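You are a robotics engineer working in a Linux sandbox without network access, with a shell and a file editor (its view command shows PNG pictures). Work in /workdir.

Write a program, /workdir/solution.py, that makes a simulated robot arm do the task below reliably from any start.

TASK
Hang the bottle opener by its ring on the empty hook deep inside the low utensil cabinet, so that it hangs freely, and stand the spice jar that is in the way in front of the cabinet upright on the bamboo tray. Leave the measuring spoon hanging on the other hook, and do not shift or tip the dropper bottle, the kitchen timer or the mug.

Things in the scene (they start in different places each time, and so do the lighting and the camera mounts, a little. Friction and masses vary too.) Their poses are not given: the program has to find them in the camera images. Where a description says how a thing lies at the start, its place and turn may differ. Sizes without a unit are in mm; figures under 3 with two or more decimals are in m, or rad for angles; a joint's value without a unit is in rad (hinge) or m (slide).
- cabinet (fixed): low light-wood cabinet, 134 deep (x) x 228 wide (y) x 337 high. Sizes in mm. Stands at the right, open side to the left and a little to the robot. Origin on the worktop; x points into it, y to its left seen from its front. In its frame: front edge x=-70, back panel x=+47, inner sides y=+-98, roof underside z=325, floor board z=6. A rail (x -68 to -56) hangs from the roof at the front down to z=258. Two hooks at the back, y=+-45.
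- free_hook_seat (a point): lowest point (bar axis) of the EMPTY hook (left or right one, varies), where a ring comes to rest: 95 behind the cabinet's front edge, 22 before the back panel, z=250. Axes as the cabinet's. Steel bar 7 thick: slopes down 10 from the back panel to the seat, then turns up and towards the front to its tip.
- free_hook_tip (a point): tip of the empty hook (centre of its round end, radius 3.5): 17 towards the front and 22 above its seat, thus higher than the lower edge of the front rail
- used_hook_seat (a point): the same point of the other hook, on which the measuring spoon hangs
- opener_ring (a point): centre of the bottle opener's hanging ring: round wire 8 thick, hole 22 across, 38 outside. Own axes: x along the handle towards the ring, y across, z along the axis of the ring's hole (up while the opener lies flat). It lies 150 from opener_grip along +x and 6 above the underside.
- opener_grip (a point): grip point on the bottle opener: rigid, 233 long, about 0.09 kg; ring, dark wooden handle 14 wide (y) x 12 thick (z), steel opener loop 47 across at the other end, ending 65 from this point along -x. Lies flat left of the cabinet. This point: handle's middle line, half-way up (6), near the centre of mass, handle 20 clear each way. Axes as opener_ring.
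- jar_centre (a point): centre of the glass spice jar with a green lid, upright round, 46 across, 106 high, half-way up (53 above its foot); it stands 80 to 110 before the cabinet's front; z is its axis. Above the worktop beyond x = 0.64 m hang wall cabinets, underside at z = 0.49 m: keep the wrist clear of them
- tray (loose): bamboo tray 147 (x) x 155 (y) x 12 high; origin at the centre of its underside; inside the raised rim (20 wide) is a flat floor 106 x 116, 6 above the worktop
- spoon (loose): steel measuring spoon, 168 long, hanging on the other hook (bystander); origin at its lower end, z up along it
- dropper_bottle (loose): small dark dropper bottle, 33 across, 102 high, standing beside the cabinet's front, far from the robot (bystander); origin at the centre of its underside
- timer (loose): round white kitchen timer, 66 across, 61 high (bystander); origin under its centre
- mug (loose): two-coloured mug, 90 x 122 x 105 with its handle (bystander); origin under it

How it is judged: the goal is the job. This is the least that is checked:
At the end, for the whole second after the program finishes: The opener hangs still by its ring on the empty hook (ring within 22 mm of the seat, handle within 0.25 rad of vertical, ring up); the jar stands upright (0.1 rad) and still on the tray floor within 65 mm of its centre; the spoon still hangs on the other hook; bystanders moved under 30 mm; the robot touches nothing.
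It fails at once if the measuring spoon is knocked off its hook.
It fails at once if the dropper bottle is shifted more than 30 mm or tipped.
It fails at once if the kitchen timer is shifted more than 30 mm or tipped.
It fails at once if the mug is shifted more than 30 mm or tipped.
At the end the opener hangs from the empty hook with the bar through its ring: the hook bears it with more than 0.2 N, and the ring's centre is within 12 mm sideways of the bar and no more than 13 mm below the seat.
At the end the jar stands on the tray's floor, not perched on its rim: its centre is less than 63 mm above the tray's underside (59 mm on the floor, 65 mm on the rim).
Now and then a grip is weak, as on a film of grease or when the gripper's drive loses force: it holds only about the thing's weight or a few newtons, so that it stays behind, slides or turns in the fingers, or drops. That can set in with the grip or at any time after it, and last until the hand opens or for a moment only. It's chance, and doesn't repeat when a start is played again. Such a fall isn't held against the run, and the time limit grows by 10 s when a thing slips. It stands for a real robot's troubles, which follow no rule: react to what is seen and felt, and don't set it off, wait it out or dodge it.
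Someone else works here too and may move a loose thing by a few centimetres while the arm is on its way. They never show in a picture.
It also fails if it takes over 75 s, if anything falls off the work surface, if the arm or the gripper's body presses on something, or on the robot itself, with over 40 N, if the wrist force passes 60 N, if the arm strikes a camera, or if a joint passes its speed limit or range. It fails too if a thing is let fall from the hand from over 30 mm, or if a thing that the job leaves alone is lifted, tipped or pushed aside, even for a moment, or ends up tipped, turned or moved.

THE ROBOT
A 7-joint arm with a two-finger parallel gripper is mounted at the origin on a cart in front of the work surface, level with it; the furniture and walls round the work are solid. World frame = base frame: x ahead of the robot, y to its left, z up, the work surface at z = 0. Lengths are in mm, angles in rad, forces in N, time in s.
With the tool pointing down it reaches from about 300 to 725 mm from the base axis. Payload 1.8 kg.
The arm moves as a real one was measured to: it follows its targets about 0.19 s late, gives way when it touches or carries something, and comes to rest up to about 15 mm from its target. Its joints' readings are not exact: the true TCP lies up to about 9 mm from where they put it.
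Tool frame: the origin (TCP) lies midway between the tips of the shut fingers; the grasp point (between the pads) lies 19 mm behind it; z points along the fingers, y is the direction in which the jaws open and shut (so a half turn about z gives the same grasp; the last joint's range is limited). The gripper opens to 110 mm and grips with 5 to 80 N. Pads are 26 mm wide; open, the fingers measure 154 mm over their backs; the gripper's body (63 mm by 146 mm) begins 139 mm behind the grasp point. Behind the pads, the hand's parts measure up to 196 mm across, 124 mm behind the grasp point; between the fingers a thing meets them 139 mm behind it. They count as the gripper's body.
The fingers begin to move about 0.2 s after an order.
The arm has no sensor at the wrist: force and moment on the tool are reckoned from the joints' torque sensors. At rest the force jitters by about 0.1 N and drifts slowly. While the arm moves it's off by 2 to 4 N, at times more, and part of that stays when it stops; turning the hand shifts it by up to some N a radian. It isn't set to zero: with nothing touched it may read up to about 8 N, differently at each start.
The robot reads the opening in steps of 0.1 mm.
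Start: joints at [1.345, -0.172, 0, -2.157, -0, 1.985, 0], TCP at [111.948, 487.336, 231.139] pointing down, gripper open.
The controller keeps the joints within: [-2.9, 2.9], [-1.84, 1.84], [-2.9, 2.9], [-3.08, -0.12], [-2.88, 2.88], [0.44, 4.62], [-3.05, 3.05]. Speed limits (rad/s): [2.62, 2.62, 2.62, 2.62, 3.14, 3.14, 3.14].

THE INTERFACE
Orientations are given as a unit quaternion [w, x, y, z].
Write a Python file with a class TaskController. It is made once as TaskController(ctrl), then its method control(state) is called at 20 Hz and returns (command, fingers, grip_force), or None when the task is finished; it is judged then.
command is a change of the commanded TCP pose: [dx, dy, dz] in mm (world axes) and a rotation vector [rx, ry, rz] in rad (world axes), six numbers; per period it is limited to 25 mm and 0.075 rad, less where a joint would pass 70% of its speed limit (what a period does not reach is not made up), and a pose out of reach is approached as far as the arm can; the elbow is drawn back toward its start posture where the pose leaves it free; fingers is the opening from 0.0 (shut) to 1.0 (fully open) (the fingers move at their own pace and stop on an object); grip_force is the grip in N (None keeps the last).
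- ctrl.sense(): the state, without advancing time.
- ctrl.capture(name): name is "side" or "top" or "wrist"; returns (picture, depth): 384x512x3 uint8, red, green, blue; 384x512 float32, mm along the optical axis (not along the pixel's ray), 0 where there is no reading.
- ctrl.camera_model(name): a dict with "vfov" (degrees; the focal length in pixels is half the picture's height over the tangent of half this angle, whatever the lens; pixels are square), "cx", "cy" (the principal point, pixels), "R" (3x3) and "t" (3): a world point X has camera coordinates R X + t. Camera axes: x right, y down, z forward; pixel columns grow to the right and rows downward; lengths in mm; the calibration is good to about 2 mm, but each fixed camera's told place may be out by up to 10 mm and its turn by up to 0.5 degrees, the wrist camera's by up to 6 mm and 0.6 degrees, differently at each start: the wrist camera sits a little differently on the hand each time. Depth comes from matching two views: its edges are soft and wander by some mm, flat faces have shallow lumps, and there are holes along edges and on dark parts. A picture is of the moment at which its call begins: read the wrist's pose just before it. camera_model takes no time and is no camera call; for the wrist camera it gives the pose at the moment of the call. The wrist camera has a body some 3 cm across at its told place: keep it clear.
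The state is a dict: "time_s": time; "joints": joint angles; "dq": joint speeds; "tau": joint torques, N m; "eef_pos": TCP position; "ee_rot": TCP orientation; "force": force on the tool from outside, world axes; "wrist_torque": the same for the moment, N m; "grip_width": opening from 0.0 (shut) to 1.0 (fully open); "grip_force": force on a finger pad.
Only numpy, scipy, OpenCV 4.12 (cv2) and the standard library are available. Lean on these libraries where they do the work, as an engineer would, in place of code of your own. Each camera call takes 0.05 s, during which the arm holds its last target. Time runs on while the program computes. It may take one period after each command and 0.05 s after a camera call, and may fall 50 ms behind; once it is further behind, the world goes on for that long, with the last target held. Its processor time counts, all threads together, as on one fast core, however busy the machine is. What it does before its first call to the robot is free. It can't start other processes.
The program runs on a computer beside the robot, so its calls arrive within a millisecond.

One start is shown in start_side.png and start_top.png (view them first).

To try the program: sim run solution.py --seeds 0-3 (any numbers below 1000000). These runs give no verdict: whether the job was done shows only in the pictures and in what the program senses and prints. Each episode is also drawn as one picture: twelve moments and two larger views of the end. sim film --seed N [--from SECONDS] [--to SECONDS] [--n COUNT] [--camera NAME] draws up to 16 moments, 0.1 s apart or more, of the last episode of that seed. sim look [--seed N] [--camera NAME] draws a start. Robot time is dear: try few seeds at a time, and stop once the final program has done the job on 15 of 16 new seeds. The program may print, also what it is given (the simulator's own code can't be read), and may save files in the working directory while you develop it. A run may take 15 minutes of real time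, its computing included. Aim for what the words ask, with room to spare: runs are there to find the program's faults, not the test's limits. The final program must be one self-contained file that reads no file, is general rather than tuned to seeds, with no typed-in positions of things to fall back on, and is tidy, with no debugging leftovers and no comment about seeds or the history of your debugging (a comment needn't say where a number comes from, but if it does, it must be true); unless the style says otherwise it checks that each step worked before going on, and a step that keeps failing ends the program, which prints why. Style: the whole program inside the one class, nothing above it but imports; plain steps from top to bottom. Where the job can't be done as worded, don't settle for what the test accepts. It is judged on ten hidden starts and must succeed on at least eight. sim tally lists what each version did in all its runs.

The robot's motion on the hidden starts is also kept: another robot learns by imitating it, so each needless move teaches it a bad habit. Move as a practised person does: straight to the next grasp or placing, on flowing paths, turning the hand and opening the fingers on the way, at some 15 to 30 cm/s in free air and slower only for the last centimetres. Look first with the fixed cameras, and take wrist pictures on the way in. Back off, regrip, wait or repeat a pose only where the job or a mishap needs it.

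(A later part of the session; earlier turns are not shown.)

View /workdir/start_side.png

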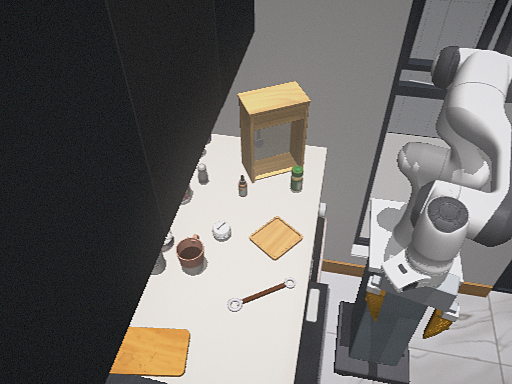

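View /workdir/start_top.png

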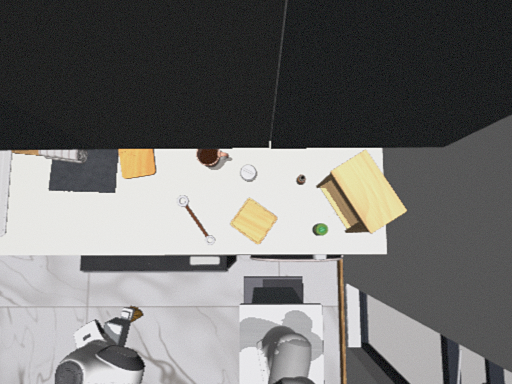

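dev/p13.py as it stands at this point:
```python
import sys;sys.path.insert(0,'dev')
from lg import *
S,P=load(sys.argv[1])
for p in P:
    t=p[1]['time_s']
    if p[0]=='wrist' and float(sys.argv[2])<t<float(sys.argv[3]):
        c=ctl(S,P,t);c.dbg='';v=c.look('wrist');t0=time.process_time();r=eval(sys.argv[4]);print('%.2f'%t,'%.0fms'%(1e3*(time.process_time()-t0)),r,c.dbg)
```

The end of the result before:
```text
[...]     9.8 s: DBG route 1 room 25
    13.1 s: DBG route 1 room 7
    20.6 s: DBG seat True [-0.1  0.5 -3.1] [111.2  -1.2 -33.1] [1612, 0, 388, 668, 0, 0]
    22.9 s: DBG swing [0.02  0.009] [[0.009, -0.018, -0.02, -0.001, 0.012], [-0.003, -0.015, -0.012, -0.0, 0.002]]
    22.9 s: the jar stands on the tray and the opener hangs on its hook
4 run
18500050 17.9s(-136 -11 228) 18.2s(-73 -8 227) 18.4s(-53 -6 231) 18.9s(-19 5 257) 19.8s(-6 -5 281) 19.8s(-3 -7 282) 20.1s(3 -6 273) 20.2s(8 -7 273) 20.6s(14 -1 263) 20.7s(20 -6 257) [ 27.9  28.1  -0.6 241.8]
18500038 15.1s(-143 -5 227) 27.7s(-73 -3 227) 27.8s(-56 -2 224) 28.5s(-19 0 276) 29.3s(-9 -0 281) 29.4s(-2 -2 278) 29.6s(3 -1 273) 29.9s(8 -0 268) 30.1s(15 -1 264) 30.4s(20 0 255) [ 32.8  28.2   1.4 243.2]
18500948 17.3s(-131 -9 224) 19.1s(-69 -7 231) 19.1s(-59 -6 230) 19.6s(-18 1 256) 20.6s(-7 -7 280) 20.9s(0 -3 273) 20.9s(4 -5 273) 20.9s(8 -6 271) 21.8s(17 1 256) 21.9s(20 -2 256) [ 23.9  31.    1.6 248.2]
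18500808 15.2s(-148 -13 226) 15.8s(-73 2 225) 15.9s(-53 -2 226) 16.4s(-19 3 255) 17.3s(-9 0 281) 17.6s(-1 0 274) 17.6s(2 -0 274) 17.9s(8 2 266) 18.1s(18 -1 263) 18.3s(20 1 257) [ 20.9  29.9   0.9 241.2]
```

```bash
cd /workdir; python3 dev/lg.py s 18500050 18.7 24.4 2; echo; python3 dev/lg.py s 18500948 20.4 25 2; python3 dev/lg.py p 18500948 21 29 12; cp dev/a.png dev/b.png; python3 dev/lg.py p 18500038 14.5 27.5 12;  python3 dev/p13.py 18500038 14.5 17 'c.refit_cabinet(v)'; python3 dev/p13.py 18500038 2 3.5 'c.find_jar(v)'; python3 dev/p13.py 18500808 2 3.5 'c.find_jar(v)'
```

View /workdir/dev/b.png

View /workdir/dev/a.png

```text
18.70 [ 523.7 -201.8  136.7] e [-3.3  1.2 -3.5] tr [ 5.  2. -1.] F [-1.2  5.  -6.2] q7 2.18 w 10.8 g 60 [-27.2  -1.1 240.3]
18.85 [ 531.5 -209.9  153. ] e [ 4.1 -0.4 -1.8] tr [ 4.  2. -0.] F [ 1.2  3.5 -5.8] q7 2.15 w 10.8 g 60 [-19.2   5.  257.1]
18.95 [ 532.6 -214.1  165.9] e [ 5.  -0.5  1.7] tr [ 3.  2. -1.] F [ 1.7  3.5 -4.1] q7 2.13 w 10.8 g 60 [-16.6   6.1 271. ]
19.10 [ 530.7 -213.9  173.5] e [3.  3.8 0. ] tr [ 1.  1. -1.] F [ 1.1  4.6 -5.2] q7 2.13 w 10.8 g 60 [-17.8   3.1 278.7]
19.20 [ 530.  -216.2  174.1] e [ 2.2  2.6 -1.6] tr [-0. -0. -0.] F [ 1.1  5.4 -5.5] q7 2.11 w 10.8 g 60 [-15.7   3.  279.4]
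19.30 [ 528.7 -219.7  174.6] e [ 1.  -0.7 -1.5] tr [-1. -0.  0.] F [ 1.5  4.4 -5.2] q7 2.11 w 10.8 g 60 [-12.5   1.2 279.8]
19.45 [ 529.6 -217.2  175.2] e [ 2.   2.  -0.9] tr [-2. -1.  1.] F [ 0.7  4.2 -4.2] q7 2.11 w 10.8 g 60 [-15.4   2.9 280.6]
19.55 [ 529.7 -214.3  175.5] e [ 2.1  5.1 -0.5] tr [-3. -3.  1.] F [ 1.6  6.8 -3.9] q7 2.11 w 10.8 g 60 [-18.5   4.2 281.2]
19.70 [ 525.3 -223.6  175.4] e [-2.6 -2.1  0.4] tr [-2. -3.  1.] F [ 1.4  4.3 -3.4] q7 2.11 w 10.8 g 60 [-10.1  -2.7 281. ]
19.80 [ 522.8 -231.2  175.9] e [-5.6 -7.1  2.4] tr [-0. -1.  0.] F [-0.2  3.7 -4.3] q7 2.11 w 10.8 g 60 [ -3.5  -6.7 281.6]
19.90 [ 524.8 -230.4  175.2] e [-4.2 -2.8  3.7] tr [ 1.  1. -1.] F [-0.1  5.6 -2.7] q7 2.11 w 10.8 g 60 [ -4.4  -3.6 281.2]
20.05 [ 526.7 -228.4  169.2] e [-3.2  5.   1. ] tr [ 2. -1. -2.] F [ 1.4  5.5 -5. ] q7 2.12 w 10.8 g 60 [ -5.9  -2.  275.3]
20.15 [ 524.2 -238.7  167.1] e [-6.3 -1.7  1. ] tr [ 4. -1. -2.] F [ 0.3  6.2 -4.2] q7 2.13 w 10.8 g 60 [  3.4  -6.2 273.3]
20.30 [ 527.3 -246.8  163.7] e [-4.  -4.7  1.1] tr [ 6.  1. -2.] F [ 1.3  2.3 -3.4] q7 2.13 w 10.8 g 60 [ 11.   -3.8 270.4]
20.40 [ 529.7 -241.4  158.8] e [-2.1  3.7 -1.2] tr [ 7.  0. -2.] F [ 1.9  5.4 -4. ] q7 2.15 w 10.8 g 60 [  6.5  -1.5 265.3]
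20.50 [ 532.  -242.5  157.2] e [-0.2  5.7  0.1] tr [ 7. -2. -2.] F [ 1.1  6.9 -3.2] q7 2.17 w 10.8 g 60 [  6.1   1.1 264.5]
20.65 [ 529.5 -256.3  152.3] e [-3.5 -3.4 -0.2] tr [ 8. -1. -2.] F [ 1.3  4.6 -4.8] q7 2.20 w 10.8 g 60 [ 18.1  -3.8 260.1]
20.75 [ 528.7 -259.3  146.9] e [-4.7 -3.5 -3. ] tr [10.  0. -1.] F [-0.7  2.4 -4. ] q7 2.21 w 10.8 g 60 [ 20.9  -5.2 254.6]
20.90 [ 536.8 -256.3  147.6] e [2.5 3.9 1.1] tr [ 9. -0. -1.] F [ 0.3  5.9 -3.9] q7 2.26 w 10.8 g 60 [ 14.1   3.9 257.7]
21.00 [ 533.1 -258.3  145. ] e [-1.9  5.4  0.3] tr [10. -1. -1.] F [-0.6  7.6 -3.8] q7 2.29 w 10.8 g 60 [ 13.8  -1.4 255.8]
21.10 [ 534.5 -267.6  143.2] e [-1.3  0.3  0.1] tr [10. -2. -1.] F [-0.9  6.3 -3.2] q7 2.31 w 10.8 g 60 [ 20.5  -0.6 254.9]
21.25 [ 533.8 -278.8  141. ] e [-3.3 -4.6  0.3] tr [10. -1. -2.] F [ 1.5  2.  -3.5] q7 2.38 w 10.8 g 60 [ 24.2  -4.3 255.2]
21.35 [ 535.4 -272.4  135.3] e [-2.6  5.9 -3.9] tr [11. -1. -1.] F [-0.5  4.6 -4.4] q7 2.42 w 10.8 g 60 [ 15.8  -1.9 250.3]
21.50 [ 543.1 -285.5  141.5] e [ 3.9 -1.1  4.1] tr [11. -2. -1.] F [ 1.3  5.9 -5.5] q7 2.45 w 10.8 g 60 [ 23.6   3.2 257.8]
21.60 [ 535.6 -295.2  138.2] e [-4.4 -6.6  2. ] tr [11. -1. -2.] F [ 2.7  4.8 -4.9] q7 2.48 w 10.8 g 60 [ 29.1  -6.3 255.3]
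21.70 [ 538.8 -293.1  131.6] e [-2.  -0.3 -3.7] tr [12. -0. -1.] F [ 1.   4.2 -3.8] q7 2.49 w 10.8 g 60 [ 24.8  -1.3 249. ]
21.85 [ 543.2 -297.1  137.2] e [1.3 2.1 3.2] tr [11. -1. -2.] F [ 1.2  5.9 -5.9] q7 2.56 w 10.8 g 60 [ 18.5   1.  256.1]
21.95 [ 541.9 -304.2  136. ] e [-0.6 -0.6  2.7] tr [12. -1. -2.] F [ 1.2  4.3 -4.3] q7 2.57 w 10.8 g 60 [ 23.   -1.3 255.1]
22.05 [ 544.  -309.9  131.3] e [ 0.9 -1.9 -1.4] tr [11. -0. -2.] F [ 2.8  5.1 -4.8] q7 2.57 w 10.8 g 60 [ 27.2   1.3 250.4]
22.15 [ 541.8 -313.8  131.8] e [-1.8 -1.7 -0.5] tr [12.  0. -2.] F [ 0.9  2.9 -6.2] q7 2.60 w 10.8 g 60 [ 25.3  -1.8 251.1]
22.25 [ 543.8 -312.6  131.5] e [-0.2  2.5 -0.5] tr [12. -0. -2.] F [ 1.7  5.5 -6.1] q7 2.62 w 10.8 g 60 [ 21.1   0.3 250.7]
22.35 [ 547.6 -312.8  130.3] e [ 3.3  3.8 -1.6] tr [11. -2. -1.] F [ 1.8  5.7 -5.6] q7 2.62 w 10.8 g 60 [ 21.7   3.8 249.5]
22.45 [ 545.1 -319.9  133.1] e [ 0.8 -2.8  1.4] tr [10. -1. -2.] F [ 0.8  4.1 -6.2] q7 2.62 w 10.8 g 60 [ 27.2   0.4 252.3]
22.55 [ 544.2 -322.4  133.5] e [-0.2 -5.3  2.7] tr [10.  1. -3.] F [ 0.7  2.  -5.1] q7 2.62 w 10.8 g 60 [ 29.   -0.6 252.7]
22.65 [ 548.8 -315.2  129.3] e [4.4 1.9 0.4] tr [ 9.  1. -3.] F [ 0.4  3.7 -4.9] q7 2.62 w 10.8 g 60 [ 23.6   4.9 248.5]
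22.75 [ 549.8 -312.7  128.8] e [5.4 4.3 2.8] tr [ 7. -1. -4.] F [ 0.8  3.5 -4.1] q7 2.63 w 10.8 g 60 [ 20.7   5.6 247.9]
22.85 [ 545.5 -319.7  127.7] e [ 1.2 -2.6  5.1] tr [ 6. -1. -6.] F [ 1.6  2.6 -5.6] q7 2.64 w 10.8 g 60 [ 26.1   0.8 246.8]
23.00 [ 545.2 -321.1  122.6] e [1.2 1.6 0.5] tr [ 6.  1. -7.] F [ 0.7  2.5 -1.8] q7 2.64 w 10.8 g 60 [ 25.9   0.8 241.6]
23.10 [ 548.5 -314.   122.8] e [4.6 8.7 0.7] tr [ 6.  1. -7.] F [0.3 2.5 0.3] q7 2.65 w 10.8 g 60 [ 19.3   3.9 241.7]
23.20 [ 546.7 -316.5  123.2] e [2.8 6.2 1.2] tr [ 6.  1. -7.] F [ 1.5  4.3 -3.1] q7 2.65 w 10.8 g 60 [ 21.2   1.8 242.2]
23.30 [ 542.7 -326.2  122.5] e [-1.2 -3.5  0.4] tr [ 6.  1. -7.] F [-0.5  3.  -2.6] q7 2.65 w 12.8 g 5 [ 30.3  -3.6 241.5]
23.40 [ 543.7 -327.5  122.9] e [-0.3 -4.8  0.8] tr [ 6.  1. -7.] F [ 0.3  1.7 -5.1] q7 2.65 w 13.8 g 1 [ 32.3  -3.1 241.9]
23.50 [ 548.4 -320.2  123.3] e [4.4 2.6 1.2] tr [ 6.  1. -7.] F [ 1.3  3.8 -4.1] q7 2.64 w 14.7 g 0 [ 25.9   2.6 242.2]
23.60 [ 548.7 -316.6  123.2] e [4.7 6.2 1.2] tr [ 6.  1. -7.] F [ 2.2  5.4 -5.4] q7 2.64 w 15.7 g 0 [ 22.4   3.6 242.2]
23.70 [ 544.3 -323.2  124.6] e [ 0.3 -0.4  2.6] tr [ 6.  1. -7.] F [ 0.4  3.7 -4.3] q7 2.64 w 16.8 g 0 [ 27.6  -1.5 243.6]
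23.80 [ 542.9 -327.9  123.5] e [-1.  -5.1  1.5] tr [ 6.  1. -7.] F [ 1.3  1.1 -3.5] q7 2.64 w 17.7 g 0 [ 32.5  -3.9 242.5]
23.90 [ 546.5 -322.7  122. ] e [ 2.5  0.1 -0. ] tr [ 5.  1. -7.] F [ 0.4  3.5 -3.4] q7 2.64 w 24.0 g 0 [ 28.6   0.3 241. ]
24.00 [ 549.5 -316.7  122.5] e [5.5 6.  0.5] tr [ 3. -2. -7.] F [-0.1  5.5 -3.9] q7 2.64 w 27.5 g 0 [ 23.1   4.1 241.5]
24.10 [ 546.1 -320.4  123.6] e [2.1 2.4 1.6] tr [ 1. -3. -7.] F [ 1.4  4.3 -4.7] q7 2.64 w 28.0 g 0 [ 25.8   0.2 242.6]
24.20 [ 542.1 -327.   125. ] e [-1.8 -4.8  2.8] tr [ 2. -3. -8.] F [ 1.1  1.9 -3.7] q7 2.64 w 28.0 g 0 [ 31.2  -4.2 244. ]
24.30 [ 543.9 -322.1  124.2] e [ 0.2 -3.7  1. ] tr [ 2. -2. -9.] F [ 1.3  1.1 -4. ] q7 2.64 w 28.0 g 0 [ 27.   -1.4 243.2]
24.40 [ 546.5 -306.   121.2] e [ 3.5  3.4 -4.5] tr [ 1. -2. -8.] F [ 2.6  3.  -4.7] q7 2.64 w 28.0 g 0 [ 12.9   3.3 240.3]

20.40 [ 567.8 -150.7  180.7] e [-0.6  2.3  0.4] tr [ 1. -7.  3.] F [-2.6 -1.   2.5] q7 1.83 w 6.9 g 60 [-16.    1.4 281.8]
20.55 [ 565.  -160.7  179.3] e [-5.2 -4.2  1. ] tr [ 2. -6.  2.] F [-2.5 -5.5  3.4] q7 1.83 w 6.9 g 60 [ -8.   -6.9 280.1]
20.65 [ 566.9 -159.2  176.6] e [-5.   0.4  0.3] tr [ 4. -6.  2.] F [-2.2 -3.8  2.5] q7 1.83 w 6.9 g 60 [ -7.8  -4.5 277.1]
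20.75 [ 570.4 -158.1  173.7] e [-3.5  4.8 -0.4] tr [ 6. -7.  2.] F [-2.4 -1.7  2.3] q7 1.83 w 6.9 g 60 [ -6.6  -1.  274. ]
20.90 [ 573.2 -171.4  171.6] e [-3.5 -3.7  0.6] tr [ 7. -7.  2.] F [-1.9 -3.4  2. ] q7 1.83 w 6.9 g 60 [  4.8  -4.6 272.5]
21.00 [ 575.9 -176.4  169.1] e [-2.5 -5.7  0.4] tr [ 8. -5.  2.] F [-2.7 -4.9  3.2] q7 1.83 w 6.9 g 60 [ 10.3  -4.5 270. ]
21.15 [ 579.6 -172.4  164. ] e [-1.2  2.4 -0.9] tr [ 8. -4.  2.] F [-1.5 -2.6  1.9] q7 1.86 w 6.9 g 60 [  6.4   0.5 266.6]
21.25 [ 581.2 -173.4  160.6] e [-1.1  4.2 -1.3] tr [ 9. -6.  2.] F [-1.3 -2.   3.2] q7 1.90 w 6.9 g 60 [  6.7   1.  263.9]
21.35 [ 582.3 -179.8  158.4] e [-1.5  0.7 -0.5] tr [ 9. -6.  3.] F [-1.2 -2.6  3.4] q7 1.91 w 6.9 g 60 [ 11.5  -0.3 262.1]
21.50 [ 584.9 -187.3  155.6] e [-1.2 -2.7  1. ] tr [ 9. -5.  2.] F [-3.4 -2.9  4.2] q7 1.95 w 6.9 g 60 [ 11.1  -2.3 263. ]
21.60 [ 586.9 -187.1  152.6] e [-0.4  0.1  0.4] tr [10. -5.  2.] F [-1.1 -2.3  3.3] q7 1.98 w 6.9 g 60 [ 10.5  -0.6 260.5]
21.75 [ 589.1 -191.3  149.1] e [-0.3  0.2 -0.3] tr [10. -5.  2.] F [-2.2 -3.   4.1] q7 2.02 w 6.9 g 60 [ 18.    0.8 256.1]
21.85 [ 590.2 -196.1  148.4] e [-0.7 -1.6  0.4] tr [10. -5.  2.] F [-1.4 -2.   1.6] q7 2.05 w 6.9 g 60 [ 21.   -1.6 256. ]
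21.95 [ 593.9 -198.2  148.5] e [ 1.6 -0.8  1.8] tr [10. -5.  2.] F [-2.3 -2.2  2.7] q7 2.08 w 6.9 g 60 [ 22.6   1.4 256.7]
22.10 [ 598.2 -201.   146. ] e [3.4 1.1 1.3] tr [ 9. -5.  2.] F [-3.2 -0.2  4. ] q7 2.13 w 6.9 g 60 [ 24.3   3.3 255.5]
22.20 [ 599.8 -204.7  142.9] e [ 2.8  1.4 -0.3] tr [ 9. -5.  2.] F [-1.8 -1.6  5.2] q7 2.19 w 6.9 g 60 [ 25.8   2.2 253. ]
22.35 [ 601.6 -218.6  142.7] e [ 1.  -6.3  1.5] tr [ 8. -4.  1.] F [-2.3 -3.8  3.8] q7 2.33 w 6.9 g 60 [ 18.8  -2.3 257.2]
22.45 [ 599.8 -216.5  134. ] e [-3.1 -0.3 -6. ] tr [ 9. -4.  2.] F [-2.5 -3.8  3. ] q7 2.39 w 6.9 g 60 [ 14.1  -4.7 248.7]
22.55 [ 608.1 -212.8  135.3] e [ 3.   7.2 -3.8] tr [ 9. -5.  4.] F [-3.   0.4  2.3] q7 2.42 w 6.9 g 60 [ 11.8   4.8 250.1]
22.65 [ 612.8 -224.3  143.7] e [ 5.6 -0.6  5.5] tr [ 6. -6.  2.] F [-0.2 -2.2  3. ] q7 2.47 w 6.9 g 60 [ 17.5   3.4 258.6]
22.75 [ 608.3 -231.8  138.6] e [-1.  -4.9  1.1] tr [ 6. -4.  1.] F [-1.2 -4.1  3.8] q7 2.50 w 6.9 g 60 [ 21.1  -4.8 253.5]
22.85 [ 611.1 -226.7  133. ] e [ 0.   2.6 -3.9] tr [ 7. -4.  3.] F [-3.7 -1.2  3.2] q7 2.50 w 6.9 g 60 [ 18.9   1.3 247.9]
22.95 [ 615.9 -227.   136.6] e [3.6 3.7 0.1] tr [ 5. -6.  3.] F [-2.4 -1.7  3.6] q7 2.51 w 6.9 g 60 [ 19.9   4.7 251.5]
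23.05 [ 613.4 -233.3  136.5] e [ 0.6 -1.9  0.3] tr [ 4. -6.  3.] F [-1.  -2.2  5.9] q7 2.51 w 6.9 g 60 [ 25.   -1.7 251.3]
23.15 [ 612.8 -234.   134.5] e [-0.1 -2.3 -1.6] tr [ 5. -5.  3.] F [-2.7 -2.9  5. ] q7 2.50 w 6.9 g 60 [ 26.8  -1.4 249.3]
23.25 [ 614.9 -231.1  135.2] e [1.9 0.6 0. ] tr [ 4. -5.  3.] F [-3.3 -3.6  6.6] q7 2.49 w 6.9 g 60 [ 25.2   1.9 250.1]
23.35 [ 615.2 -229.9  135.1] e [2.3 1.8 1.8] tr [ 3. -6.  3.] F [-2.8 -4.2  5.3] q7 2.50 w 6.9 g 60 [ 24.5   2.1 249.9]
23.50 [ 613.5 -230.4  132.5] e [-0.6  0.  -1.3] tr [ 2. -6.  2.] F [-4.4 -3.3  7.2] q7 2.50 w 6.9 g 60 [ 30.9   1.3 247.6]
23.60 [ 613.  -230.6  130.2] e [-1.1 -0.2 -3.5] tr [ 2. -6.  2.] F [-3.  -2.1  8.1] q7 2.51 w 6.8 g 60 [ 30.8   0.9 245.4]
23.70 [ 613.1 -230.6  130.2] e [-1.  -0.2 -3.6] tr [ 2. -6.  2.] F [-3.1 -2.5  6.7] q7 2.51 w 6.8 g 60 [ 30.8   1.  245.4]
23.80 [ 613.2 -230.4  130.3] e [-0.9 -0.  -3.5] tr [ 2. -6.  2.] F [-2.8 -2.7  5.7] q7 2.51 w 12.3 g 7 [ 30.7   1.2 245.5]
23.90 [ 614.  -230.3  133. ] e [-0.1  0.1 -0.8] tr [ 2. -6.  2.] F [-1.7 -4.2  1.7] q7 2.50 w 13.8 g 1 [ 31.    1.6 248.2]
24.00 [ 615.2 -230.2  136.3] e [1.2 0.2 2.6] tr [ 2. -6.  2.] F [-0.9 -3.2  4. ] q7 2.50 w 14.7 g 0 [ 31.2   2.3 251.5]
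24.10 [ 614.7 -230.2  135.6] e [0.7 0.2 1.8] tr [ 2. -6.  2.] F [-1.2 -3.3  4. ] q7 2.50 w 15.7 g 0 [ 31.    2.1 250.8]
24.20 [ 614.3 -230.2  134.9] e [0.2 0.2 1.1] tr [ 2. -6.  2.] F [-1.  -3.2  4.6] q7 2.50 w 16.8 g 0 [ 30.8   1.8 250.1]
24.30 [ 614.3 -230.2  134.9] e [0.2 0.2 1.1] tr [ 2. -6.  2.] F [-1.  -3.8  4.1] q7 2.50 w 17.7 g 0 [ 30.8   1.8 250.1]
24.40 [ 614.3 -230.1  134.9] e [0.2 0.3 1.1] tr [ 2. -6.  2.] F [-0.9 -3.9  4.2] q7 2.50 w 24.0 g 0 [ 30.8   1.8 250.1]
24.50 [ 614.3 -230.1  134.9] e [0.2 0.3 1.1] tr [ 2. -6.  2.] F [-1.1 -3.9  4.4] q7 2.50 w 27.5 g 0 [ 30.8   1.8 250.1]
24.60 [ 614.3 -230.1  134.9] e [0.3 0.3 1.1] tr [ 2. -6.  1.] F [-1.2 -4.1  3.8] q7 2.50 w 28.0 g 0 [ 30.8   1.9 250.1]
24.70 [ 614.7 -229.   134.9] e [0.9 1.  0.8] tr [ 2. -6.  1.] F [-1.5 -4.7  4.6] q7 2.50 w 28.0 g 0 [ 30.1   2.7 250. ]
24.80 [ 614.3 -225.5  134.6] e [ 2.6  1.7 -1.3] tr [ 2. -7.  1.] F [-1.6 -4.6  4.3] q7 2.49 w 28.0 g 0 [ 27.3   4.1 249.8]
24.90 [ 610.9 -218.8  136.2] e [ 3.9  1.7 -4.2] tr [ 1. -7.  1.] F [-0.5 -3.8  3.5] q7 2.48 w 28.0 g 0 [ 20.6   4.6 251.4]
25.00 [ 604.8 -209.   143.9] e [ 5.3  1.3 -3.3] tr [ 1. -7.  2.] F [-1.5 -3.9  3.4] q7 2.47 w 28.0 g 0 [  8.6   4.4 259.2]
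14.75 34ms None [0, 0, 0, 0, 0, 1070]
15.05 24ms None [0, 0, 0, 44, 78, 1318]
15.95 38ms None [0, 0, 0, 155, 348, 1371]
16.25 50ms None [0, 0, 0, 131, 201, 1368]
16.55 50ms None [0, 0, 0, 207, 332, 1288]
2.30 17ms None 
2.60 7ms None 
2.90 32ms namespace(centre=array([558.053,  26.015,  59.519]), axis=array([-0.026,  0.005,  1.   ])) 
2.95 37ms namespace(centre=array([558.157,  26.289,  59.327]), axis=array([-0.027,  0.001,  1.   ])) 
3.15 31ms namespace(centre=array([557.534,  26.932,  58.874]), axis=array([-0.024,  0.009,  1.   ])) 
3.45 29ms namespace(centre=array([557.62 ,  27.071,  59.107]), axis=array([-0.017,  0.005,  1.   ])) 
2.05 11ms None 
2.35 6ms None 
2.65 6ms None 
2.95 32ms namespace(centre=array([528.569,  -8.123,  59.741]), axis=array([-0.036,  0.03 ,  0.999])) 
3.00 38ms namespace(centre=array([529.776,  -8.33 ,  59.521]), axis=array([-0.031,  0.031,  0.999])) 
3.20 32ms namespace(centre=array([529.171,  -7.169,  58.76 ]), axis=array([-0.017,  0.019,  1.   ]))
```

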